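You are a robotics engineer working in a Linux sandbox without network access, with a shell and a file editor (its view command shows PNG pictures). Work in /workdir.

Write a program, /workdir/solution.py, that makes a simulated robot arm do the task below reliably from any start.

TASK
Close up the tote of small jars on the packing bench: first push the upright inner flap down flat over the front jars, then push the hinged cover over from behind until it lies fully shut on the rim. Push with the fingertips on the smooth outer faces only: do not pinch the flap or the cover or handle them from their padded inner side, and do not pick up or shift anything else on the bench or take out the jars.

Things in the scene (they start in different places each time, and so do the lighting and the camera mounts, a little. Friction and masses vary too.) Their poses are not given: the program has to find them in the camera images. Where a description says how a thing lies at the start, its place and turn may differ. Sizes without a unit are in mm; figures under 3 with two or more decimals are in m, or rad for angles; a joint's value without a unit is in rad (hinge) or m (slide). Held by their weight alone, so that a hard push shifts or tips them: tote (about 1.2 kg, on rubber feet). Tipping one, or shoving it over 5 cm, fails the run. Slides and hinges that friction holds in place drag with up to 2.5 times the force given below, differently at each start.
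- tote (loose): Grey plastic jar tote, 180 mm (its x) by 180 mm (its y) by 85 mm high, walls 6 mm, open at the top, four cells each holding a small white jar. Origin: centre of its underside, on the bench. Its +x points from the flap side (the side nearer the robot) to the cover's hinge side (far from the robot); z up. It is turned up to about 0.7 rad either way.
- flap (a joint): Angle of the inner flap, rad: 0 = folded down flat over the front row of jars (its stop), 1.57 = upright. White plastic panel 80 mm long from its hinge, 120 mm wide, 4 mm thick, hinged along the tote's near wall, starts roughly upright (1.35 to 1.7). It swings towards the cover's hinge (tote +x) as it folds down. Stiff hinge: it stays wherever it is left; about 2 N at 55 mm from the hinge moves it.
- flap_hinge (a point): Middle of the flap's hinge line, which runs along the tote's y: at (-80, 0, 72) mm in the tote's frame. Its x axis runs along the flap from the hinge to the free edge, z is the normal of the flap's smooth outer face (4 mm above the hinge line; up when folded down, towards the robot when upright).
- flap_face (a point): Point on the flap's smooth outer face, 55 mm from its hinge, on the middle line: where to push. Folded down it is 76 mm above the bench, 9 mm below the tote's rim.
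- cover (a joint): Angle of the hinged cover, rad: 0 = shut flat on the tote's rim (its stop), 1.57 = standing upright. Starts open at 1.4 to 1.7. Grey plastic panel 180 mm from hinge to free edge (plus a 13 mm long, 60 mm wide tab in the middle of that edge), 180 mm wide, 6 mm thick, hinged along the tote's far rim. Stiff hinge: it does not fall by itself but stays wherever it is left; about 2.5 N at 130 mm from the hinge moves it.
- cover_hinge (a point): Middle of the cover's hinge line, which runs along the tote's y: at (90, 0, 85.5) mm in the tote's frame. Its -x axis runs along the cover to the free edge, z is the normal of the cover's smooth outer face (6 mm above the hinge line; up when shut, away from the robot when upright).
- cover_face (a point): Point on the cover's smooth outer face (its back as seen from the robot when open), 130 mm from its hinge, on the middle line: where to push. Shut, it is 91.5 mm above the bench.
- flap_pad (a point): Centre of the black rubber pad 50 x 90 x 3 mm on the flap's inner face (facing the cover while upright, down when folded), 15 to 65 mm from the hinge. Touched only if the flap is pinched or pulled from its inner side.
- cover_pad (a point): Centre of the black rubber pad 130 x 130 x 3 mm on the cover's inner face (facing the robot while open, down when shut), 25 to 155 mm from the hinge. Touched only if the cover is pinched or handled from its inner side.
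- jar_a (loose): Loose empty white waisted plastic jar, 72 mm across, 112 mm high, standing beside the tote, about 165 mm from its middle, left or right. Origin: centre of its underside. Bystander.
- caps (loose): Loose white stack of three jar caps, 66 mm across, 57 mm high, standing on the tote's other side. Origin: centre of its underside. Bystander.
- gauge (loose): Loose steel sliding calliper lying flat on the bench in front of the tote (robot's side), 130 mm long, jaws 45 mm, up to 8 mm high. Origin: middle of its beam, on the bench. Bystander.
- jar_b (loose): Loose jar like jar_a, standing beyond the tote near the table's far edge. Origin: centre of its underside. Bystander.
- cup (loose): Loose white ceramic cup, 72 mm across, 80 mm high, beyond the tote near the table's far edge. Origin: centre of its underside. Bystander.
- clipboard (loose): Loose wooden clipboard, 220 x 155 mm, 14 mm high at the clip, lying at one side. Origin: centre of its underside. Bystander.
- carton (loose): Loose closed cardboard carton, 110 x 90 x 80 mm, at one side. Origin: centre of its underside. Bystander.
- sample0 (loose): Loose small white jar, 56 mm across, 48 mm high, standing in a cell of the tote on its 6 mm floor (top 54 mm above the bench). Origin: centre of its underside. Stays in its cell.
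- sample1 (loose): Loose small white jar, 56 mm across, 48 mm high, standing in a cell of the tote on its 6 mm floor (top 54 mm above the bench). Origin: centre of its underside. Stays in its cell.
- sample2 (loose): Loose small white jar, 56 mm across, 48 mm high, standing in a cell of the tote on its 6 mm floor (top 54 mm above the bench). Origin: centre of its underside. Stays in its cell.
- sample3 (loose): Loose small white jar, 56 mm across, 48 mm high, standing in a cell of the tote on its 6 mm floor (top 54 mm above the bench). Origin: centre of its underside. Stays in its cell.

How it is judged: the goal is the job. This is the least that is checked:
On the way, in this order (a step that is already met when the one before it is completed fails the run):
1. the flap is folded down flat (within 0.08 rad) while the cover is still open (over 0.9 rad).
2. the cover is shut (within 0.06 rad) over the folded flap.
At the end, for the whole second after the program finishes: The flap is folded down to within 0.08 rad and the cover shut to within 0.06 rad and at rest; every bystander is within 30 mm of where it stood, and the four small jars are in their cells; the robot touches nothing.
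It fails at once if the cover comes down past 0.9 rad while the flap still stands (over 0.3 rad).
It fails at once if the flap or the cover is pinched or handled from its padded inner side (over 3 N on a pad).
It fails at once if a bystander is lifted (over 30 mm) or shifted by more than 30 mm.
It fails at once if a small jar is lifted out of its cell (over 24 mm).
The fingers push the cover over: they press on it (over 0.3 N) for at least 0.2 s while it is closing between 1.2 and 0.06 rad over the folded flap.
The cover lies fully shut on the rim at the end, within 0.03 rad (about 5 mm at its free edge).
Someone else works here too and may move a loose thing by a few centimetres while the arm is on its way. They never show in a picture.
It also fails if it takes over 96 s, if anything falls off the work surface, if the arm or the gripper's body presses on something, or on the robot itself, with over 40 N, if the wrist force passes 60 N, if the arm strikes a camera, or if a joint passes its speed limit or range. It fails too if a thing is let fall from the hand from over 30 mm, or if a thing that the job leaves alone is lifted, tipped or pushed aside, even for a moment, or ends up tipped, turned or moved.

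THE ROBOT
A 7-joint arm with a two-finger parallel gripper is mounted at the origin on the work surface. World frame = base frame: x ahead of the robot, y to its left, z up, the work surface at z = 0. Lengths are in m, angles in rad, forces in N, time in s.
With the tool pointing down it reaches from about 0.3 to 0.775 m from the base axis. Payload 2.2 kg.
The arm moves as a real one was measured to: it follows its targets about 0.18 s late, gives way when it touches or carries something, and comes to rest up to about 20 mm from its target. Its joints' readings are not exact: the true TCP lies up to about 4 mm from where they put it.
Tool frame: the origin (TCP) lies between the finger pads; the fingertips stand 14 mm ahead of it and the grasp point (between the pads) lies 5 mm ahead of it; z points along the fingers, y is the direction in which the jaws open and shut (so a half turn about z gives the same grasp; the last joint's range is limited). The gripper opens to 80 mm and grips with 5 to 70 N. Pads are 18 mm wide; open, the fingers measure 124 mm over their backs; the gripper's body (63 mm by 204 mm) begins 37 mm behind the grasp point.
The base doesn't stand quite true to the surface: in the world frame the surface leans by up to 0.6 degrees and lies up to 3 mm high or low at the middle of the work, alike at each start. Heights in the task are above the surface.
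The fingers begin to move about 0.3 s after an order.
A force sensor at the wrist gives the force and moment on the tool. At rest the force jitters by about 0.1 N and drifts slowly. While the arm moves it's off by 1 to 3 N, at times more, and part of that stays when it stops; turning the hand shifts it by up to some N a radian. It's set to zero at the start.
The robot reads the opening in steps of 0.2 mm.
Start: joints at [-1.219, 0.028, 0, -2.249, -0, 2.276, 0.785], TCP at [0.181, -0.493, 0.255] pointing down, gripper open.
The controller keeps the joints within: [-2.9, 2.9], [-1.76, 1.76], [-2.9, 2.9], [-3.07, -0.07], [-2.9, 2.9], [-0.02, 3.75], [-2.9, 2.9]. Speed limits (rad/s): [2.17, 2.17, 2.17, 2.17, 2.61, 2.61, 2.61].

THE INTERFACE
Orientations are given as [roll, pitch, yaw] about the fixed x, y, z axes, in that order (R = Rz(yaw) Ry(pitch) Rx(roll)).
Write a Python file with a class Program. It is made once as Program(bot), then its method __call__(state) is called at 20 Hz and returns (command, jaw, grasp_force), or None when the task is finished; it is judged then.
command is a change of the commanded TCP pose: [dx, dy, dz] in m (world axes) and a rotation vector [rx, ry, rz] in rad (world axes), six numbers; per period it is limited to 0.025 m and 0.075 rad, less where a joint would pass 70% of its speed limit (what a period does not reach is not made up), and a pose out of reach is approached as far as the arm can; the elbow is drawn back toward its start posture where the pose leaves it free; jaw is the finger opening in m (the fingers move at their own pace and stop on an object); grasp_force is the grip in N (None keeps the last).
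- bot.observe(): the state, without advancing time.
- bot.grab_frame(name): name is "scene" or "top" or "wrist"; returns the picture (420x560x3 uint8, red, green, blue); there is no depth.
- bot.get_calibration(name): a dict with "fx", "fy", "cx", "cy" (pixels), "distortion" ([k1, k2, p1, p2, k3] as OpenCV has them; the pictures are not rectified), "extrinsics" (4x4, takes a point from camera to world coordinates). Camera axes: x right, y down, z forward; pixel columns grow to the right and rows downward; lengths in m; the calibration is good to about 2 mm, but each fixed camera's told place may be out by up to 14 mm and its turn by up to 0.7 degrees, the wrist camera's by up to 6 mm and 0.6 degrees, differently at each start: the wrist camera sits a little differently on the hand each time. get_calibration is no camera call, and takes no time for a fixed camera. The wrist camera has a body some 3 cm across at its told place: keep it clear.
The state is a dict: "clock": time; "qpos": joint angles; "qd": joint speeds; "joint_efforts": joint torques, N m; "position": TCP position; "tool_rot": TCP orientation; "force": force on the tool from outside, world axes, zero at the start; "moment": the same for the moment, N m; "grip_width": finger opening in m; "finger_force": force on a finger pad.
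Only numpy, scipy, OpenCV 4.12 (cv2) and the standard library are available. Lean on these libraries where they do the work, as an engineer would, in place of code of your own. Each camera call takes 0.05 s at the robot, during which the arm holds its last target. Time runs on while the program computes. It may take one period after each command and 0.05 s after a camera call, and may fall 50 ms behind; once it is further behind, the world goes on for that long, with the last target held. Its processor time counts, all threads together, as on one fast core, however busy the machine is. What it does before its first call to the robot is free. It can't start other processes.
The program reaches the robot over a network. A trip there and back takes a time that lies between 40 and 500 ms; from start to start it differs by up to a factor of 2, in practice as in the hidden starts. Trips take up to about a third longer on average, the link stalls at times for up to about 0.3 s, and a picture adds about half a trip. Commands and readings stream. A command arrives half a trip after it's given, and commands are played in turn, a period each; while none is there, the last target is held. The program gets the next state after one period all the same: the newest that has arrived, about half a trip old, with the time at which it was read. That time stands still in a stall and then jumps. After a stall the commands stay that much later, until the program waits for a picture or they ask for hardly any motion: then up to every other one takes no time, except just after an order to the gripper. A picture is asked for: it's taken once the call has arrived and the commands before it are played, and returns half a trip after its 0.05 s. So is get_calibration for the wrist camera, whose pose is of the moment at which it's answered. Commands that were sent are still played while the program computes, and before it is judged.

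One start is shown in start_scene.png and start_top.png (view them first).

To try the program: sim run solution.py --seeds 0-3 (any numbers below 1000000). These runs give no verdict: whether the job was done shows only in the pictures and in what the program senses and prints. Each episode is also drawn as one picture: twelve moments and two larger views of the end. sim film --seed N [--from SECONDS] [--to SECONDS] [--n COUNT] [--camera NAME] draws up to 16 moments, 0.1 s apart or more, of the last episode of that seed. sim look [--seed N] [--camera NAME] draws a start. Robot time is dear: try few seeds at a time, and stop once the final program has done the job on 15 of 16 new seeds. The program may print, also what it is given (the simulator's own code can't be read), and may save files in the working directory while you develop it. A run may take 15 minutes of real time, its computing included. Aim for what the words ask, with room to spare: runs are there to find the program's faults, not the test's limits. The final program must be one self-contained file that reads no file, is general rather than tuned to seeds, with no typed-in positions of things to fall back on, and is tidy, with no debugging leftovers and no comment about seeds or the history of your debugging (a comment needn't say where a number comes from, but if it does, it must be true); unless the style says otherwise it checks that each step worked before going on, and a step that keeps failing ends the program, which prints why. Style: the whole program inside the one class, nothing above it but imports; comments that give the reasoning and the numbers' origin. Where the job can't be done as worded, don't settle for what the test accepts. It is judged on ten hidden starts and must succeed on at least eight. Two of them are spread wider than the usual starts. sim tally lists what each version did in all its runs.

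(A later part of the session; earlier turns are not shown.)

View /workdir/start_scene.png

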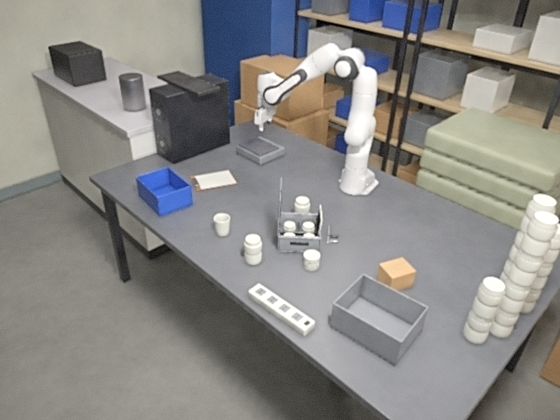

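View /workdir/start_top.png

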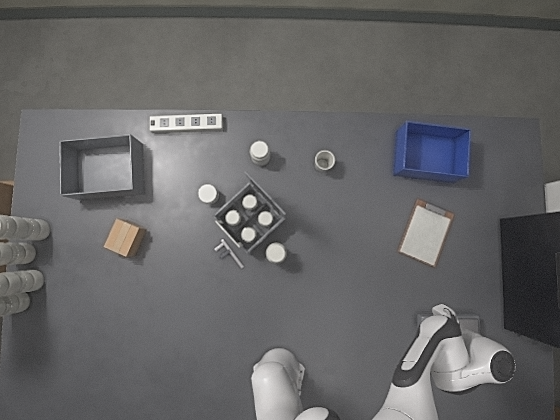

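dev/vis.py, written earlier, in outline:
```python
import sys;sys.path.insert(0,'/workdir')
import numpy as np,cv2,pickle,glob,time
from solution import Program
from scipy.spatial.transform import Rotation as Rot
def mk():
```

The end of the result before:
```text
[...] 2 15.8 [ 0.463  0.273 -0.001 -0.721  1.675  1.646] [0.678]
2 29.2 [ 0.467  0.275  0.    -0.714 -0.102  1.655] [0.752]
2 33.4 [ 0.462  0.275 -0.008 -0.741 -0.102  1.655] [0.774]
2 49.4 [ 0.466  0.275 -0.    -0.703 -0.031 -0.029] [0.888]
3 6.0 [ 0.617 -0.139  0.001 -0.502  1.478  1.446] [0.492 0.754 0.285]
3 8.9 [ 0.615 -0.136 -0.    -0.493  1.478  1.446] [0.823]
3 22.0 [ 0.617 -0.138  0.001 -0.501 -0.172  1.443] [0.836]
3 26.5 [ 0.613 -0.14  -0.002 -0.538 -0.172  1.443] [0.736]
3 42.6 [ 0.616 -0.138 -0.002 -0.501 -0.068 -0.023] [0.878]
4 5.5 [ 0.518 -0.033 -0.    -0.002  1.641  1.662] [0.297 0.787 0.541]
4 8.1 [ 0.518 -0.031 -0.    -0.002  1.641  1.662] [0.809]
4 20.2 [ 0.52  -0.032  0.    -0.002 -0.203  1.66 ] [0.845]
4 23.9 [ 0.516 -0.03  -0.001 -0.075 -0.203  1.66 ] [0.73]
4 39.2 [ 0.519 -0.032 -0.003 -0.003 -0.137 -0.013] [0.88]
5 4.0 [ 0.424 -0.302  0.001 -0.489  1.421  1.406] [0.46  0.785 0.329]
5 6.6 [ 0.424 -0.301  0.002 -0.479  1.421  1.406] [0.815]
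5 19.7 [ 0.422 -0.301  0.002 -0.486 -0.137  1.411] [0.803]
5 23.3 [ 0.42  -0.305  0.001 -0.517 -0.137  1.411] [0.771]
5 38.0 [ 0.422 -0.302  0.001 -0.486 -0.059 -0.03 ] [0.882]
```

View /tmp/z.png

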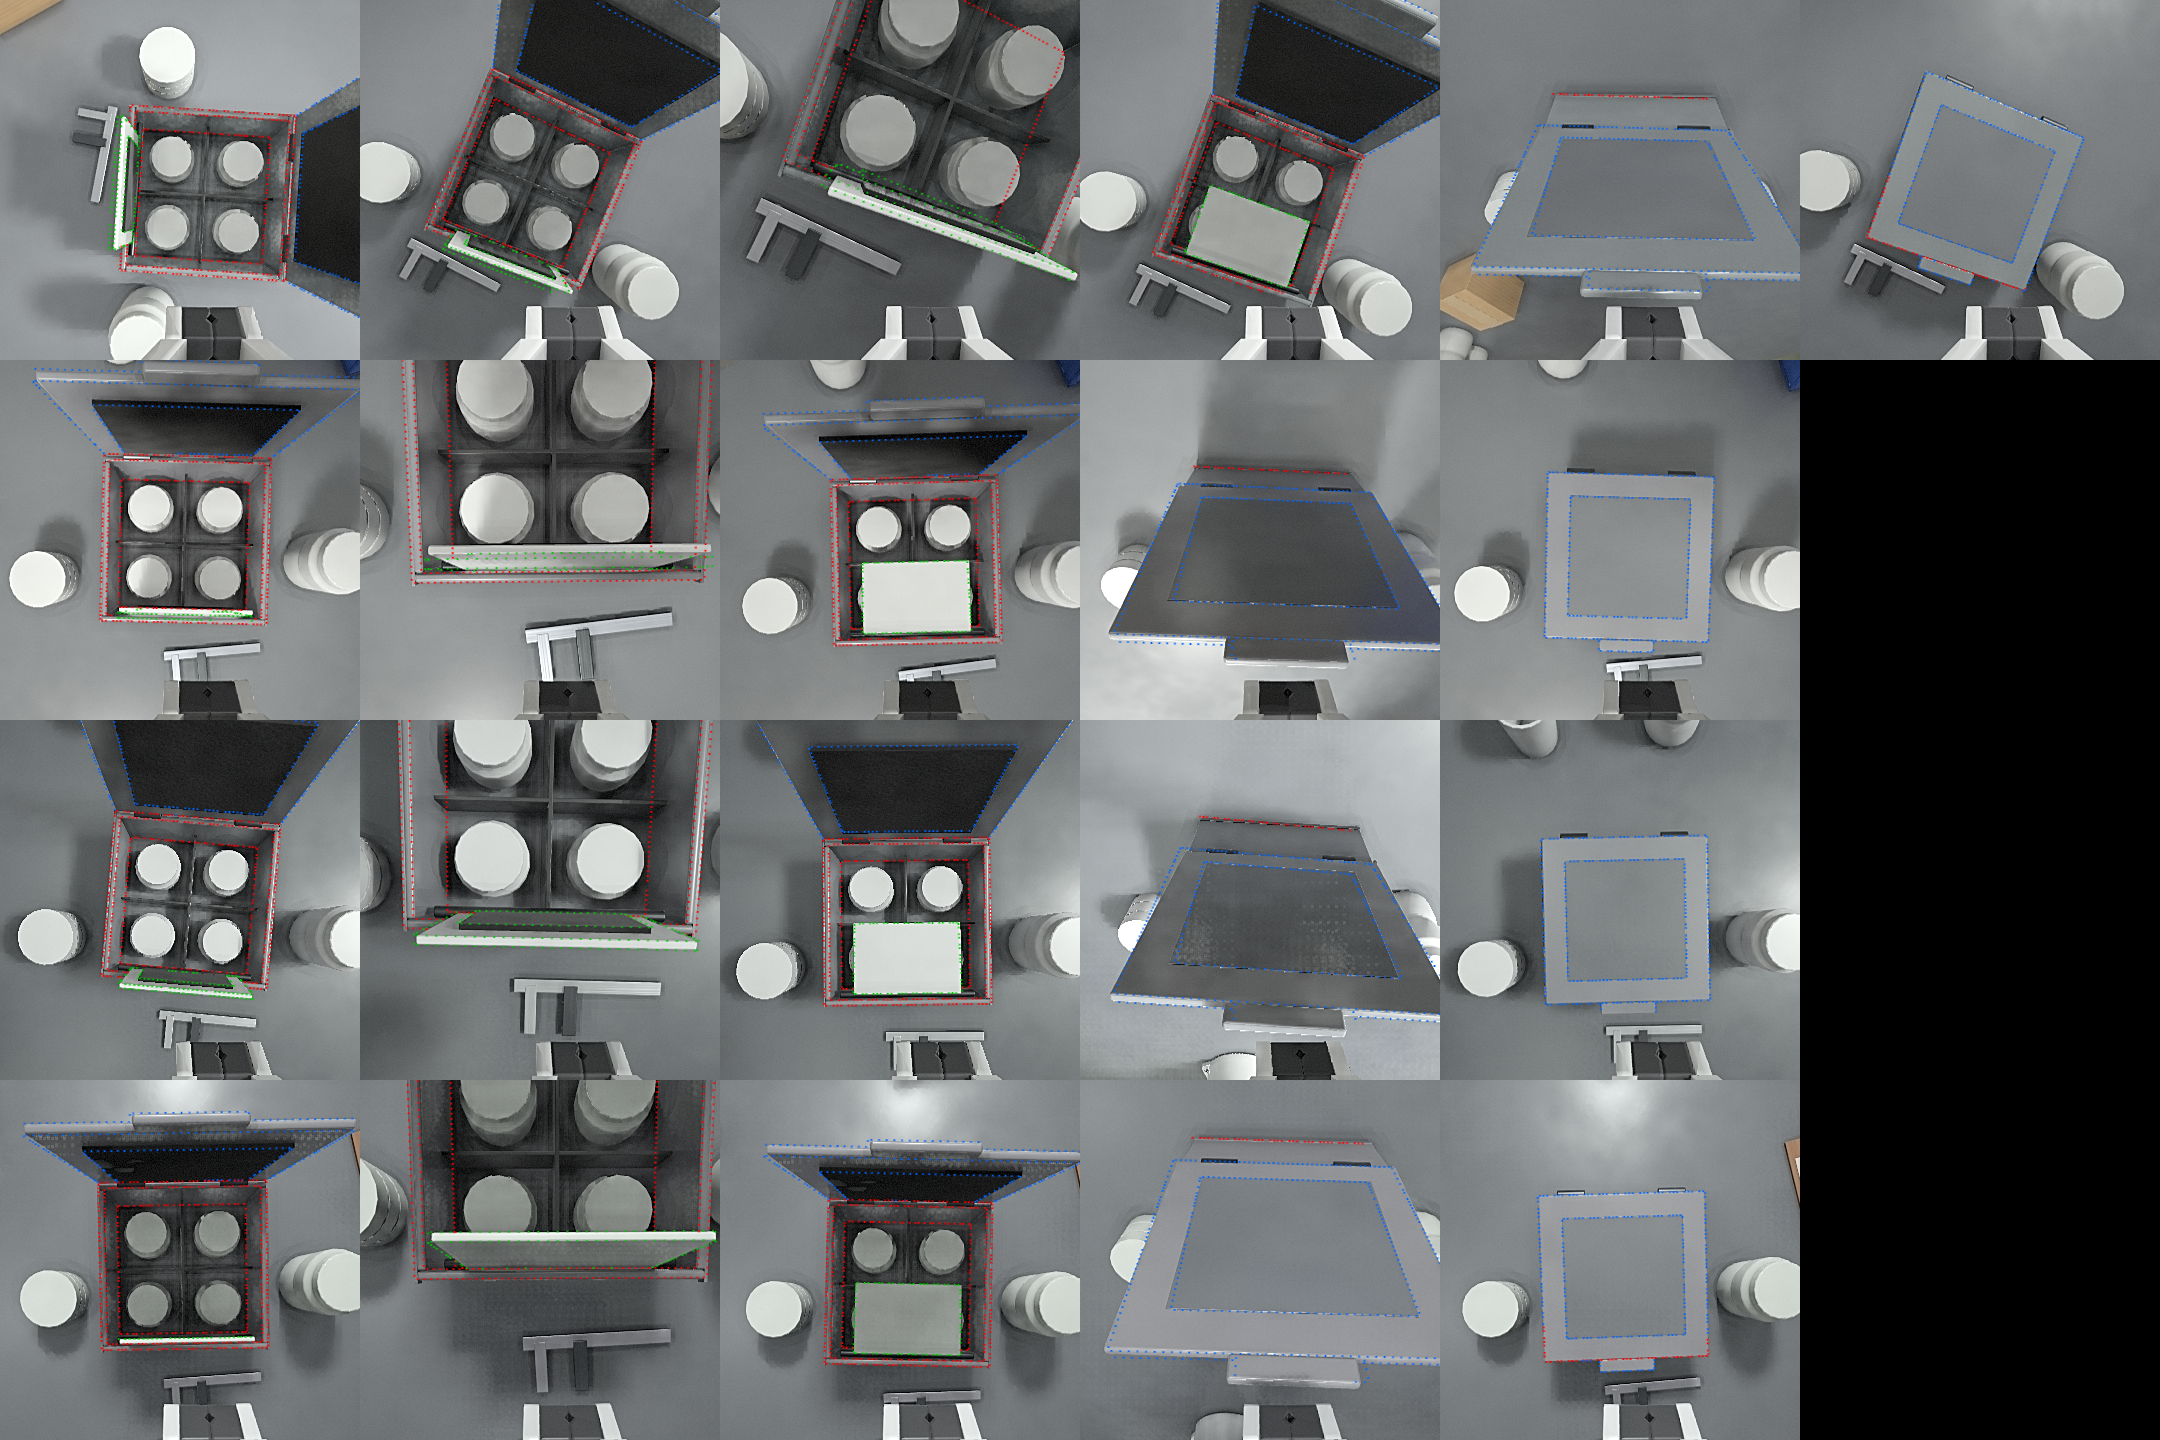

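```bash
cd /workdir; cat > dev/stats.py <<'E'
import sys,pickle,numpy as np
np.set_printoptions(precision=1,suppress=True,linewidth=170,floatmode='fixed')
from scipy.spatial.transform import Rotation as Rot
LO=np.array([-2.9,-1.76,-2.9,-3.07,-2.9,-.02,-2.9]);HI=np.array([2.9,1.76,2.9,-.07,2.9,3.75,2.9])
for f in sys.argv[1:]:
    d=pickle.load(open(f'data/r{int(f):03d}.pkl','rb'));L=d['log']
    t0=L[0][4];fits=[max(v['fits'],key=lambda x:x[0])[1] for v in d['views']]
    tip=[];F=[]
    for st,p,b,r,t in L:
        T=Rot.from_euler('z',-t[3]);tip.append(T.apply(st['position']+Rot.from_euler('xyz',st['tool_rot']).apply([0,0,.014])-[t[0],t[1],0]));F.append(T.apply(st['force']))
    tip=np.array(tip);F=np.array(F);q=np.array([l[0]['qpos'] for l in L])
    i=np.flatnonzero((tip[:,0]>.07)&(tip[:,2]<.275)&(tip[:,2]>.2))[0];G=F-F[i];j=i+np.flatnonzero(tip[i:,2]<.11)[0]
    M=G[i:j,0]*tip[i:j,2]-G[i:j,2]*(tip[i:j,0]+.09);M=np.convolve(M,np.ones(3)/3,'same')
    tau=G[i:j,0]*(tip[i:j,2]-.0855)+G[i:j,2]*(.09-tip[i:j,0])
    free=(tip[:,2]>.285)|((tip[:,0]<-.116)&(tip[:,2]>.13))
    print(f,'top->wrist',(fits[0]-t0)[:2]*1000,'first->last',(fits[-1]-fits[0])[:2]*1000,'tipM %.2f drag %.2f'%(M.max(),np.median(tau[tau>.15])),'freeF %.1f'%np.linalg.norm(F[free],axis=1).max(),'qmargin %.2f'%np.minimum(q-LO,HI-q).min(),'peak',F[np.linalg.norm(F,axis=1).argmax()],'views',len(fits))
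E
python3 dev/stats.py 0 1 2 3 4 5; python3 dev/trace.py 2 35 39 3
python3 - <<'E'
import pickle,numpy as np,cv2,sys
sys.path.insert(0,'dev');from vis import *
P=mk();O=[]
for f,k in((2,3),(3,2),(4,2),(5,2)):
    d=pickle.load(open(f'data/r{f:03d}.pkl','rb'));v=d['views'][k];t=v['fits'][0][1]
    X,Y=np.meshgrid(np.arange(.02,-.1,-.00025),np.arange(.07,-.07,-.00025),indexing='ij')
    W=np.dstack([X,Y,0*X+.076,0*X+1])@P.frames(t)[0].T
    o=cv2.remap(v['im'][...,::-1],P.project(v['cam'],W[...,:3]).astype(np.float32),None,cv2.INTER_CUBIC);cv2.rectangle(o,(40,80),(520,400),(0,0,255));O.append(o)
cv2.imwrite('/tmp/z.png',np.vstack([np.hstack(O[:2]),np.hstack(O[2:])]))
E
```

View /tmp/z.png

```text
0 top->wrist [-12.7  -8.4] first->last [7.0 5.3] tipM 0.62 drag 0.52 freeF 8.9 qmargin 0.66 peak [-6.7 -2.8 16.2] views 7
1 top->wrist [  1.0 -16.1] first->last [-4.4 -5.9] tipM 1.16 drag 0.54 freeF 2.1 qmargin 0.65 peak [-3.4  8.8 15.5] views 6
2 top->wrist [ 11.6 -14.2] first->last [ 8.4 -2.8] tipM 0.55 drag 0.47 freeF 2.9 qmargin 0.25 peak [-7.6 -8.0 17.0] views 6
3 top->wrist [ 6.7 -2.6] first->last [-1.1  0.6] tipM 0.51 drag 0.26 freeF 3.1 qmargin 0.54 peak [-9.3 -3.7 15.9] views 5
4 top->wrist [ 8.4 -0.9] first->last [0.4 0.9] tipM 0.68 drag 0.43 freeF 2.8 qmargin 0.15 peak [-7.8 -1.7 17.3] views 5
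5 top->wrist [10.0 -1.7] first->last [-2.1 -0.2] tipM 0.27 drag 0.27 freeF 2.7 qmargin 0.13 peak [-11.8   3.4  20.1] views 5
35.4 tip [136.5   4.2 258.2] err [-0.1  4.2  5.2] bias [0.0 0.0 0.0] F [ 0.8  0.5 -0.5] lean -0.38 rf 286 rc 179
35.5 tip [136.5   4.1 257.8] err [-0.1  4.1  4.9] bias [0.0 0.0 0.0] F [ 0.6  0.4 -0.5] lean -0.38 rf 285 rc 178
35.7 tip [136.5   4.2 257.8] err [1.4 4.2 4.8] bias [-0.0 -0.2 -0.2] F [ 0.6  0.4 -0.4] lean -0.38 rf 285 rc 178
35.8 tip [136.5   4.2 257.8] err [5.1 4.3 4.4] bias [-0.0 -0.3 -0.4] F [ 0.6  0.3 -0.4] lean -0.38 rf 285 rc 178
36.0 tip [136.5   4.2 257.8] err [11.1  4.2  3.9] bias [-0.1 -0.5 -0.6] F [ 0.6  0.5 -0.3] lean -0.38 rf 285 rc 178
36.1 tip [136.6   4.2 257.8] err [18.6  4.2  3.5] bias [-0.1 -0.7 -0.8] F [ 0.6  0.5 -0.4] lean -0.38 rf 285 rc 179
36.3 tip [136.2   4.4 257.6] err [25.5  4.4  4.8] bias [-0.1 -0.8 -1.0] F [ 1.2  0.2 -0.1] lean -0.38 rf 285 rc 178
36.4 tip [134.0   5.2 256.5] err [30.7  5.2  5.4] bias [-0.1 -1.0 -1.1] F [1.0 0.3 0.1] lean -0.38 rf 283 rc 177
36.6 tip [130.2   6.7 254.5] err [34.1  6.7  5.3] bias [-0.1 -1.3 -1.2] F [ 1.4  0.5 -0.3] lean -0.38 rf 278 rc 174
36.7 tip [123.6   7.9 252.7] err [34.7  7.9  5.7] bias [-0.1 -1.7 -1.1] F [ 1.2  0.3 -0.6] lean -0.39 rf 272 rc 170
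36.9 tip [117.2   7.8 251.7] err [35.4  7.9  7.1] bias [-0.2 -2.1 -1.0] F [1.1 0.6 0.1] lean -0.39 rf 267 rc 168
37.0 tip [113.1   7.5 250.9] err [38.2  7.6  8.9] bias [-0.2 -2.5 -0.9] F [ 1.0  0.4 -0.2] lean -0.38 rf 263 rc 167
37.1 tip [111.1   7.5 251.1] err [42.9  7.4 12.0] bias [-0.2 -2.9 -0.8] F [5.0 1.0 1.3] lean -0.37 rf 262 rc 167
37.3 tip [106.5   7.4 251.6] err [45.0  7.2 15.6] bias [-0.2 -3.2 -0.8] F [4.8 0.5 2.5] lean -0.36 rf 259 rc 167
37.5 tip [ 98.7   7.2 251.9] err [43.9  6.9 19.3] bias [-0.2 -3.6 -0.8] F [4.2 0.9 4.2] lean -0.35 rf 254 rc 167
37.6 tip [ 91.1   6.9 250.3] err [42.7  6.7 21.3] bias [-0.1 -3.9 -0.9] F [4.0 0.7 3.9] lean -0.34 rf 247 rc 165
37.8 tip [ 84.7   6.7 247.8] err [42.6  6.5 22.7] bias [-0.1 -4.2 -1.1] F [4.1 0.7 4.3] lean -0.33 rf 241 rc 162
37.9 tip [ 76.2   6.4 244.0] err [40.3  6.2 22.9] bias [-0.1 -4.4 -1.1] F [3.3 1.2 4.3] lean -0.32 rf 232 rc 159
38.1 tip [ 68.8   6.1 240.8] err [38.9  5.9 24.0] bias [-0.0 -4.7 -1.2] F [3.7 0.5 4.0] lean -0.31 rf 225 rc 157
38.2 tip [ 65.4   6.0 239.2] err [41.4  5.8 26.9] bias [-0.0 -4.9 -1.3] F [3.6 0.6 4.1] lean -0.31 rf 222 rc 156
38.4 tip [ 56.6   5.7 234.5] err [38.2  5.5 27.0] bias [ 0.0 -5.1 -1.3] F [3.2 0.5 4.7] lean -0.30 rf 212 rc 153
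38.5 tip [ 47.9   5.4 229.4] err [35.1  5.2 26.8] bias [ 0.0 -5.2 -1.3] F [2.6 0.9 4.7] lean -0.28 rf 203 rc 150
38.7 tip [ 41.3   5.1 225.1] err [33.8  5.0 27.7] bias [ 0.1 -5.4 -1.3] F [2.4 0.7 4.8] lean -0.27 rf 195 rc 148
38.8 tip [ 36.3   5.0 221.6] err [33.9  4.8 29.6] bias [ 0.1 -5.5 -1.4] F [2.5 0.4 5.0] lean -0.26 rf 189 rc 146
39.0 tip [ 28.9   4.7 216.1] err [31.3  4.6 29.7] bias [ 0.1 -5.5 -1.4] F [2.2 0.6 5.2] lean -0.25 rf 181 rc 144
```

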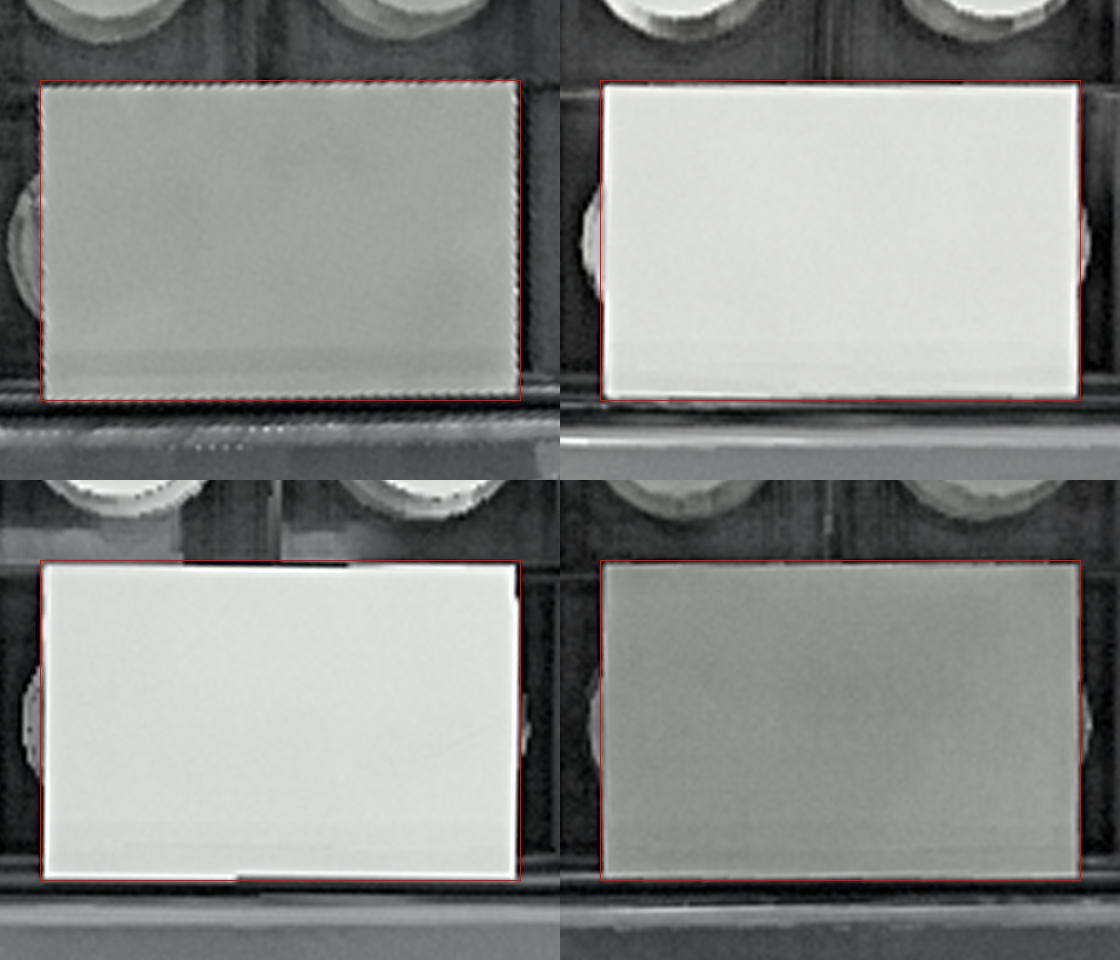

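```bash
cd /workdir; python3 - <<'E'
import pickle,numpy as np
d=pickle.load(open('data/r000.pkl','rb'))
print([(round(l[0]['clock'],1),round(float(np.linalg.norm(l[0]['force'])),1)) for l in d['log'] if np.linalg.norm(l[0]['force'])>3.5 and l[0]['position'][2]>.14][:40])
E
python3 dev/trace.py 0 19 27 3; python3 dev/trace.py 4 26 28.5 2;  python3 dev/trace.py 5 7 16 4
```

```text
[(2.7, 3.6), (2.9, 3.8), (2.9, 3.5), (3.0, 5.4), (3.1, 3.9), (3.1, 4.1), (3.1, 4.6), (3.2, 5.1), (3.3, 4.5), (3.3, 5.0), (3.3, 5.2), (3.4, 6.0), (3.5, 5.2), (3.5, 4.9), (3.6, 6.0), (3.6, 6.4), (3.6, 6.4), (3.7, 6.2), (3.8, 6.2), (3.8, 6.1), (3.9, 6.3), (3.9, 6.0), (3.9, 7.3), (4.0, 6.7), (4.1, 6.9), (4.1, 6.6), (4.2, 7.7), (4.2, 7.1), (4.3, 7.4), (4.3, 7.5), (4.4, 8.0), (4.4, 7.9), (4.5, 7.5), (4.5, 7.4), (4.5, 7.0), (4.9, 8.1), (4.9, 7.6), (5.0, 8.1), (5.0, 8.1), (5.0, 8.5)]
19.1 tip [-124.1   -3.3  181.8] err [ 2.4 -3.1  9.3] bias [ 0.0 -0.0 -0.1] F [ 0.6 -0.5 -1.5] lean 0.29 rf 118 rc 235
19.2 tip [-124.6   -2.4  182.0] err [ 0.4 -2.2 19.8] bias [ 0.1 -0.1 -0.1] F [ 0.2 -0.7 -1.3] lean 0.29 rf 119 rc 235
19.3 tip [-125.9   -1.1  181.5] err [-2.5 -1.0 29.6] bias [ 0.2 -0.2 -0.3] F [ 0.2 -1.1 -1.9] lean 0.29 rf 119 rc 236
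19.5 tip [-128.6    0.5  178.9] err [-6.8  0.5 37.3] bias [ 0.4 -0.3 -0.5] F [-0.2 -0.5 -1.1] lean 0.29 rf 117 rc 238
19.6 tip [-129.2    0.6  170.4] err [-8.7  0.5 38.1] bias [ 0.7 -0.4 -0.4] F [-0.7 -0.1 -0.8] lean 0.29 rf 110 rc 235
19.8 tip [-127.2   -0.1  159.2] err [-7.6 -0.2 33.1] bias [ 1.0 -0.4 -0.5] F [-0.2 -0.4 -1.4] lean 0.29 rf 99 rc 229
19.9 tip [-125.3   -0.8  147.6] err [-6.2 -0.8 24.6] bias [ 1.2 -0.3 -0.4] F [ 0.5 -0.7 -1.2] lean 0.28 rf 88 rc 224
20.4 tip [-122.7   -2.5  124.6] err [-3.6 -2.6  1.9] bias [ 1.3 -0.3 -0.4] F [ 0.4 -0.3 -1.6] lean 0.28 rf 68 rc 216
20.5 tip [-122.5   -2.7  122.9] err [-3.4 -2.8  0.2] bias [ 1.3 -0.3 -0.4] F [ 0.4 -0.1 -1.6] lean 0.28 rf 66 rc 216
20.7 tip [-122.5   -2.7  122.9] err [-3.4 -2.7  0.2] bias [ 1.3 -0.3 -0.4] F [ 0.4  0.0 -1.5] lean 0.28 rf 66 rc 216
20.8 tip [-122.4   -2.6  123.0] err [-4.7 -2.7  0.0] bias [ 1.7 -0.0 -0.5] F [ 0.2 -0.2 -1.4] lean 0.28 rf 66 rc 216
21.0 tip [-122.2   -2.6  123.1] err [-8.3 -2.7 -0.4] bias [ 2.1  0.3 -0.5] F [ 0.3 -0.0 -1.6] lean 0.28 rf 66 rc 216
21.1 tip [-122.1   -2.6  123.2] err [-13.9  -2.7  -1.2] bias [ 2.4  0.5 -0.5] F [ 0.1 -0.1 -1.4] lean 0.29 rf 66 rc 215
21.3 tip [-121.0   -3.0  123.4] err [-20.1  -3.1  -2.2] bias [ 2.7  0.8 -0.6] F [-0.2  0.0 -1.2] lean 0.29 rf 66 rc 214
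21.4 tip [-119.0   -3.9  123.6] err [-25.2  -4.0  -4.1] bias [ 2.8  1.2 -0.7] F [-0.6  0.0 -1.2] lean 0.29 rf 65 rc 212
21.6 tip [-114.0   -4.6  125.0] err [-27.5  -4.7  -4.0] bias [ 2.8  1.7 -0.8] F [-0.4 -0.3 -1.9] lean 0.29 rf 63 rc 208
21.7 tip [-108.1   -4.0  126.6] err [-29.1  -4.1  -2.8] bias [ 2.8  2.2 -1.0] F [-0.1 -0.2 -1.4] lean 0.30 rf 61 rc 202
21.9 tip [-102.2   -3.0  128.0] err [-30.6  -3.1  -0.8] bias [ 2.9  2.5 -1.2] F [ 0.3  0.0 -1.1] lean 0.30 rf 60 rc 197
22.0 tip [-97.1  -2.5 128.7] err [-32.6  -2.6   1.5] bias [ 3.0  2.8 -1.4] F [-2.9 -1.5 -0.5] lean 0.30 rf 59 rc 192
22.1 tip [-92.6  -2.4 129.0] err [-35.1  -2.5   4.3] bias [ 3.0  3.1 -1.6] F [-2.8 -1.0 -1.6] lean 0.31 rf 58 rc 188
22.1 tip [-92.6  -2.4 129.0] err [-41.7  -2.5   7.7] bias [ 2.9  3.3 -1.7] F [-2.8 -1.0 -1.6] lean 0.31 rf 58 rc 188
22.4 tip [-79.5  -2.0 128.1] err [-34.7  -2.0  11.0] bias [ 2.8  3.5 -1.6] F [-2.6 -0.3 -1.1] lean 0.32 rf 56 rc 175
22.6 tip [-73.7  -1.7 126.7] err [-34.5  -1.7  14.5] bias [ 2.9  3.7 -1.4] F [-2.1 -1.4 -1.0] lean 0.32 rf 55 rc 169
22.8 tip [-69.4  -1.5 125.4] err [-35.0  -1.5  18.8] bias [ 3.0  3.9 -1.1] F [-2.3 -1.0 -0.4] lean 0.32 rf 54 rc 164
22.9 tip [-63.2  -1.3 122.7] err [-32.8  -1.3  22.3] bias [ 3.1  4.0 -0.7] F [-2.3 -0.9  0.1] lean 0.33 rf 53 rc 158
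23.1 tip [-55.9  -1.0 118.6] err [-28.8  -1.0  24.5] bias [ 3.4  4.1 -0.3] F [-1.7 -1.3  0.0] lean 0.33 rf 52 rc 150
23.2 tip [-49.9  -0.7 114.1] err [-24.8  -0.7  24.8] bias [3.8 4.2 0.2] F [-2.1 -1.0  0.1] lean 0.34 rf 52 rc 143
23.4 tip [-44.5  -0.5 109.1] err [-20.3  -0.5  22.6] bias [4.1 4.3 0.7] F [-1.4 -1.0  0.1] lean 0.34 rf 51 rc 137
23.5 tip [-40.0  -0.3 103.8] err [-16.1  -0.4  18.3] bias [4.4 4.3 1.0] F [-1.7 -0.4 -0.4] lean 0.34 rf 51 rc 131
23.7 tip [-35.8  -0.1  97.5] err [-11.9  -0.2  12.9] bias [4.4 4.3 1.0] F [-1.9 -1.6  0.1] lean 0.35 rf 51 rc 126
23.8 tip [-33.3  -0.0  93.0] err [-9.5 -0.1  9.2] bias [4.4 4.3 1.0] F [-1.5 -0.1 -0.3] lean 0.35 rf 51 rc 124
24.0 tip [-31.6   0.1  89.2] err [-7.7  0.0  6.3] bias [4.4 4.3 1.0] F [-1.9 -0.9 -0.3] lean 0.35 rf 51 rc 122
24.1 tip [-31.3   0.1  88.6] err [-7.5  0.1  6.6] bias [4.4 4.3 1.0] F [-2.0 -0.9 -0.6] lean 0.35 rf 51 rc 121
24.1 tip [-31.3   0.1  88.6] err [-7.5  0.1  7.5] bias [4.4 4.3 1.0] F [-2.0 -0.9 -0.6] lean 0.35 rf 51 rc 121
24.4 tip [-31.0   0.2  87.8] err [-7.2  0.1  7.6] bias [4.4 4.3 1.0] F [-1.5 -0.9  0.2] lean 0.36 rf 51 rc 121
24.6 tip [-30.8   0.2  87.3] err [-7.0  0.1  8.0] bias [4.4 4.3 1.0] F [-1.8 -0.8  0.3] lean 0.36 rf 52 rc 121
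24.7 tip [-30.6   0.2  86.8] err [-6.9  0.1  8.4] bias [4.4 4.3 1.0] F [-1.9 -1.1  0.3] lean 0.36 rf 52 rc 121
24.9 tip [-30.4   0.2  86.1] err [-6.6  0.1  8.6] bias [4.4 4.3 1.0] F [-1.9 -1.0  0.3] lean 0.36 rf 52 rc 120
25.0 tip [-30.1   0.2  85.4] err [-6.4  0.2  8.8] bias [4.4 4.3 1.0] F [-1.6 -0.8  0.1] lean 0.36 rf 52 rc 120
25.2 tip [-29.9   0.3  84.7] err [-6.2  0.2  9.0] bias [4.4 4.3 1.0] F [-1.6 -0.8  0.3] lean 0.36 rf 52 rc 120
25.3 tip [-29.7   0.3  83.9] err [-6.0  0.2  9.1] bias [4.4 4.3 1.0] F [-1.8 -0.9  0.4] lean 0.36 rf 52 rc 120
25.5 tip [-29.4   0.3  83.1] err [-5.8  0.2  9.2] bias [4.4 4.3 1.0] F [-1.5 -0.7  0.5] lean 0.36 rf 52 rc 119
25.6 tip [-29.3   0.3  82.4] err [-5.6  0.3  9.4] bias [4.4 4.3 1.0] F [-1.3 -0.8  0.7] lean 0.36 rf 52 rc 119
25.8 tip [-29.1   0.3  81.6] err [-5.4  0.3  9.5] bias [4.4 4.3 1.0] F [-1.5 -0.7  1.0] lean 0.37 rf 52 rc 119
25.8 tip [-29.1   0.3  81.6] err [-5.4  0.3 10.4] bias [4.4 4.3 1.0] F [-1.5 -0.6  0.9] lean 0.37 rf 52 rc 119
26.1 tip [-28.7   0.4  80.2] err [-5.1  0.3  9.8] bias [4.4 4.3 1.0] F [-1.1 -0.8  1.2] lean 0.37 rf 52 rc 119
26.2 tip [-28.6   0.4  79.3] err [-4.9  0.3  9.8] bias [4.4 4.3 1.0] F [-1.0 -0.8  0.9] lean 0.37 rf 52 rc 119
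26.4 tip [-28.4   0.4  78.4] err [-4.8  0.3  9.8] bias [4.4 4.3 1.0] F [-0.7 -1.1  0.7] lean 0.37 rf 52 rc 119
26.5 tip [-28.3   0.4  77.8] err [-4.7  0.3 10.1] bias [4.4 4.3 1.0] F [-0.9 -1.0  0.9] lean 0.37 rf 52 rc 119
26.6 tip [-28.2   0.4  77.0] err [-4.6  0.3 10.2] bias [4.4 4.3 1.0] F [-0.8 -1.0  0.7] lean 0.37 rf 52 rc 119
26.8 tip [-28.1   0.4  75.9] err [-4.4  0.3 10.1] bias [4.4 4.3 1.0] F [-0.6 -1.2  0.7] lean 0.37 rf 52 rc 118
26.9 tip [-28.0   0.4  75.4] err [-4.4  0.3 10.5] bias [4.4 4.3 1.0] F [-0.6 -0.9  0.6] lean 0.37 rf 52 rc 118
26.1 tip [140.2  -2.2 254.3] err [ 2.7 -2.0  1.7] bias [0.0 0.0 0.0] F [-0.7 -1.3  0.4] lean -0.37 rf 286 rc 176
26.2 tip [140.2  -2.3 254.3] err [ 3.4 -2.1  1.7] bias [0.0 0.0 0.0] F [-0.7 -1.3  0.5] lean -0.37 rf 286 rc 176
26.3 tip [140.2  -2.3 254.3] err [ 5.2 -2.1  1.5] bias [0.0 0.0 0.0] F [-0.8 -1.4  0.6] lean -0.37 rf 286 rc 176
26.4 tip [140.2  -2.4 254.3] err [ 7.9 -2.2  1.2] bias [-0.0  0.0 -0.0] F [-0.6 -1.4  0.6] lean -0.37 rf 286 rc 176
26.5 tip [140.2  -2.4 254.3] err [11.6 -2.2  0.9] bias [-0.0  0.0 -0.0] F [-0.6 -1.3  0.6] lean -0.37 rf 286 rc 176
26.6 tip [140.3  -2.5 254.1] err [16.4 -2.2  0.3] bias [-0.0  0.0 -0.0] F [-0.5 -1.2  0.8] lean -0.37 rf 286 rc 176
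26.6 tip [140.2  -2.5 253.3] err [21.3 -2.3 -0.7] bias [-0.0  0.0 -0.0] F [-0.4 -1.3  0.6] lean -0.37 rf 285 rc 175
26.8 tip [139.4  -2.6 252.1] err [25.4 -2.4 -0.9] bias [-0.0  0.0 -0.0] F [ 0.1 -1.4  0.5] lean -0.37 rf 284 rc 174
26.9 tip [137.5  -2.7 251.3] err [28.4 -2.5 -0.7] bias [-0.0  0.0 -0.0] F [-0.4 -1.8  0.8] lean -0.37 rf 282 rc 172
26.9 tip [134.5  -2.8 251.4] err [30.3 -2.5  0.5] bias [-0.0  0.0 -0.0] F [-0.7 -1.1  0.4] lean -0.37 rf 280 rc 172
27.1 tip [130.2  -2.8 252.1] err [30.8 -2.6  2.5] bias [-0.0  0.0 -0.0] F [-0.9 -1.0  0.5] lean -0.37 rf 277 rc 171
27.1 tip [126.1  -2.9 252.4] err [31.6 -2.6  4.1] bias [-0.0  0.0 -0.0] F [-0.5 -1.5  0.3] lean -0.37 rf 274 rc 171
27.2 tip [122.2  -2.9 252.2] err [32.4 -2.7  5.4] bias [-0.0  0.0 -0.0] F [-0.6 -1.2  0.4] lean -0.37 rf 271 rc 170
27.4 tip [118.6  -3.0 251.8] err [33.4 -2.7  6.5] bias [-0.0  0.0 -0.0] F [ 3.8 -1.2  2.1] lean -0.36 rf 268 rc 169
27.4 tip [117.3  -2.9 252.0] err [36.7 -2.6  8.5] bias [-0.0  0.0 -0.0] F [ 3.7 -1.5  2.9] lean -0.35 rf 267 rc 169
27.6 tip [114.0  -3.0 252.3] err [37.9 -2.7 10.6] bias [-0.0  0.0 -0.0] F [ 3.6 -1.4  3.8] lean -0.34 rf 265 rc 169
27.6 tip [110.0  -3.0 252.6] err [38.5 -2.7 12.8] bias [-0.0  0.0 -0.0] F [ 3.3 -2.0  4.7] lean -0.33 rf 262 rc 168
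27.8 tip [105.7  -3.1 252.8] err [38.6 -2.8 15.0] bias [-0.0  0.0 -0.0] F [ 3.5 -1.6  4.1] lean -0.32 rf 259 rc 168
27.9 tip [100.8  -3.1 252.2] err [38.3 -2.8 16.4] bias [-0.0  0.0 -0.0] F [ 3.7 -1.4  4.2] lean -0.32 rf 255 rc 167
27.9 tip [ 97.0  -3.1 250.9] err [38.9 -2.8 17.4] bias [-0.0  0.0 -0.0] F [ 3.2 -1.8  4.6] lean -0.31 rf 252 rc 166
28.1 tip [ 91.9  -3.1 248.7] err [38.1 -2.8 17.5] bias [-0.0  0.0 -0.0] F [ 3.1 -1.8  4.7] lean -0.31 rf 247 rc 163
28.1 tip [ 87.2  -3.1 246.5] err [37.8 -2.8 17.7] bias [-0.0  0.0 -0.0] F [ 2.9 -1.7  4.5] lean -0.30 rf 242 rc 161
28.2 tip [ 84.1  -3.1 245.1] err [38.9 -2.8 18.8] bias [-0.0  0.0 -0.0] F [ 2.7 -1.3  4.8] lean -0.30 rf 239 rc 160
28.4 tip [ 77.9  -3.1 242.6] err [36.9 -2.8 18.9] bias [-0.0  0.0 -0.0] F [ 1.9 -1.4  5.0] lean -0.29 rf 232 rc 158
28.5 tip [ 72.8  -3.1 240.6] err [36.0 -2.8 19.6] bias [-0.0  0.0 -0.0] F [ 2.3 -1.9  5.6] lean -0.28 rf 228 rc 156
7.1 tip [-132.5    1.8  180.1] err [-6.4  1.7  9.3] bias [0.0 0.0 0.0] F [-0.3  0.1  0.5] lean 0.30 rf 120 rc 242
7.2 tip [-132.5    1.8  180.1] err [-8.3  1.7 22.5] bias [0.0 0.0 0.0] F [-0.2  0.1  0.6] lean 0.30 rf 120 rc 242
7.5 tip [-132.1    1.1  175.4] err [-9.9  1.1 31.3] bias [0.0 0.0 0.0] F [-0.4  0.0  0.5] lean 0.30 rf 116 rc 240
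7.7 tip [-131.8    1.2  169.6] err [-11.5   1.2  38.1] bias [ 0.2 -0.0  0.1] F [0.3 0.1 0.3] lean 0.30 rf 111 rc 237
7.9 tip [-130.5    1.9  160.0] err [-11.3   1.9  35.9] bias [ 0.5 -0.1  0.1] F [ 0.0 -0.5  0.6] lean 0.30 rf 101 rc 233
8.1 tip [-129.7    2.7  146.8] err [-10.9   2.6  24.7] bias [ 0.8 -0.2  0.2] F [0.3 0.2 0.9] lean 0.31 rf 90 rc 228
8.7 tip [-123.6    2.6  122.3] err [-4.8  2.4  0.2] bias [ 0.8 -0.2  0.2] F [-0.1  0.0  0.5] lean 0.30 rf 67 rc 217
8.9 tip [-123.2    2.0  122.3] err [-4.4  1.8  0.2] bias [ 0.8 -0.2  0.2] F [ 0.1 -0.1  0.5] lean 0.30 rf 66 rc 216
9.1 tip [-123.2    1.9  122.3] err [-5.9  1.8 -0.0] bias [ 0.9 -0.3  0.2] F [ 0.2 -0.1  0.5] lean 0.30 rf 66 rc 216
9.3 tip [-123.3    1.8  122.3] err [-11.3   1.7  -0.8] bias [ 1.0 -0.3  0.2] F [ 0.1 -0.1  0.4] lean 0.30 rf 66 rc 216
9.5 tip [-122.7    1.8  122.6] err [-20.0   1.7  -1.9] bias [ 1.1 -0.3  0.1] F [-0.2 -0.0  0.1] lean 0.30 rf 66 rc 216
9.7 tip [-119.6    1.6  124.1] err [-26.3   1.5  -3.4] bias [ 1.1 -0.3  0.1] F [-0.3 -0.1  0.5] lean 0.31 rf 65 rc 213
9.9 tip [-112.1    1.0  126.2] err [-28.8   0.9  -3.1] bias [ 1.1 -0.3  0.1] F [-0.0 -0.2  0.3] lean 0.32 rf 63 rc 206
10.1 tip [-101.9   -0.5  128.5] err [-28.6  -0.5  -0.5] bias [ 1.1 -0.3  0.1] F [-0.1  0.1  0.2] lean 0.32 rf 61 rc 197
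10.3 tip [-92.5  -1.0 130.8] err [-29.1  -1.0   3.6] bias [ 1.1 -0.3  0.1] F [-0.1  0.5  0.2] lean 0.33 rf 60 rc 188
10.5 tip [-82.3  -0.9 132.0] err [-28.3  -0.9   8.5] bias [ 1.1 -0.3  0.1] F [-0.4 -0.8  0.3] lean 0.33 rf 60 rc 178
10.7 tip [-74.5  -0.6 130.9] err [-29.0  -0.5  12.7] bias [ 1.1 -0.3  0.1] F [-3.4 -0.8  3.2] lean 0.34 rf 59 rc 171
10.9 tip [-67.4  -0.3 129.3] err [-29.3  -0.3  17.7] bias [ 1.1 -0.3  0.1] F [-3.1 -0.7  3.3] lean 0.34 rf 59 rc 163
11.1 tip [-58.8  -0.0 126.0] err [-26.9  -0.1  22.3] bias [ 1.1 -0.3  0.1] F [-2.9 -0.8  2.9] lean 0.34 rf 58 rc 154
11.3 tip [-49.9   0.1 121.0] err [-22.8   0.1  26.1] bias [ 1.1 -0.3  0.1] F [-2.5 -0.6  3.2] lean 0.35 rf 57 rc 144
11.5 tip [-42.2   0.4 114.9] err [-18.1   0.3  27.9] bias [ 1.1 -0.3  0.1] F [-1.2 -0.6  4.1] lean 0.36 rf 57 rc 135
11.7 tip [-35.2   0.6 107.4] err [-12.3   0.6  24.7] bias [ 1.1 -0.3  0.1] F [-0.7  0.1  4.4] lean 0.37 rf 57 rc 127
11.9 tip [-30.1   0.8 100.2] err [-7.5  0.8 19.1] bias [ 1.1 -0.3  0.1] F [-0.5  0.3  4.2] lean 0.38 rf 57 rc 121
12.1 tip [-26.1   1.1  91.9] err [-3.6  1.1 12.5] bias [ 1.1 -0.3  0.1] F [-0.5  0.6  4.3] lean 0.38 rf 57 rc 116
12.3 tip [-24.8   1.3  88.7] err [-2.3  1.2 11.1] bias [ 1.1 -0.3  0.1] F [-1.7  0.9  4.1] lean 0.39 rf 58 rc 115
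12.5 tip [-23.8   1.4  85.5] err [-1.2  1.3  9.8] bias [ 1.1 -0.3  0.1] F [-3.0  1.2  4.5] lean 0.38 rf 58 rc 114
12.7 tip [-23.1   1.5  82.8] err [-0.6  1.4  8.8] bias [ 1.1 -0.3  0.1] F [-3.1  1.3  4.0] lean 0.38 rf 58 rc 113
12.9 tip [-22.8   1.7  80.6] err [-0.3  1.6  8.5] bias [ 1.1 -0.3  0.1] F [-3.3  0.8  4.2] lean 0.38 rf 58 rc 113
13.1 tip [-22.7   1.9  79.3] err [-0.2  1.8  9.0] bias [ 1.1 -0.3  0.1] F [-3.3  0.6  4.0] lean 0.38 rf 58 rc 113
13.3 tip [-22.7   2.0  78.8] err [-0.2  1.9 10.3] bias [ 1.1 -0.3  0.1] F [-4.3  0.4  6.2] lean 0.38 rf 58 rc 113
13.5 tip [-22.8   2.1  78.6] err [-0.3  2.0 11.9] bias [ 1.1 -0.3  0.1] F [-5.1  1.0  7.9] lean 0.39 rf 58 rc 113
13.7 tip [-22.8   2.2  78.5] err [-0.4  2.1 13.5] bias [ 1.1 -0.3  0.1] F [-5.9  1.2  9.5] lean 0.39 rf 58 rc 113
13.9 tip [-22.9   2.3  78.3] err [-0.4  2.2 15.2] bias [ 1.1 -0.3  0.1] F [-7.1  1.6 11.5] lean 0.39 rf 57 rc 113
14.1 tip [-22.9   2.3  78.3] err [-0.5  2.3 16.9] bias [ 1.1 -0.3  0.1] F [-7.9  2.0 13.0] lean 0.39 rf 57 rc 113
14.6 tip [-23.1   2.4  78.1] err [-0.7  2.4 17.1] bias [ 1.1 -0.3  0.1] F [-9.5  3.1 16.5] lean 0.40 rf 57 rc 113
14.8 tip [-23.1   2.5  78.1] err [-0.8  2.4 16.1] bias [ 1.1 -0.3  0.1] F [-9.5  3.0 16.5] lean 0.40 rf 57 rc 113
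15.0 tip [-23.1   2.5  78.0] err [-0.8  2.5 10.0] bias [ 1.1 -0.3  0.1] F [-10.8   3.3  18.6] lean 0.40 rf 57 rc 113
15.2 tip [-23.1   2.5  77.9] err [-0.8  2.5 -1.4] bias [ 1.1 -0.3  0.1] F [-11.5   3.2  19.5] lean 0.40 rf 57 rc 113
15.4 tip [-23.1   2.5  78.1] err [ -0.8   2.5 -13.5] bias [ 1.1 -0.3  0.1] F [-9.9  3.1 14.8] lean 0.40 rf 57 rc 113
15.6 tip [-23.1   2.6  78.6] err [ -0.8   2.5 -20.4] bias [ 1.1 -0.3  0.1] F [-6.5  1.8  7.2] lean 0.40 rf 57 rc 113
15.8 tip [-22.5   2.1  81.3] err [ -0.0   2.1 -20.7] bias [ 1.1 -0.3  0.1] F [-0.2 -0.3  0.0] lean 0.40 rf 58 rc 113
16.0 tip [-20.8   1.7  87.7] err [  4.1   1.6 -29.2] bias [ 1.1 -0.3  0.1] F [ 0.2 -0.2 -0.5] lean 0.40 rf 61 rc 111
```

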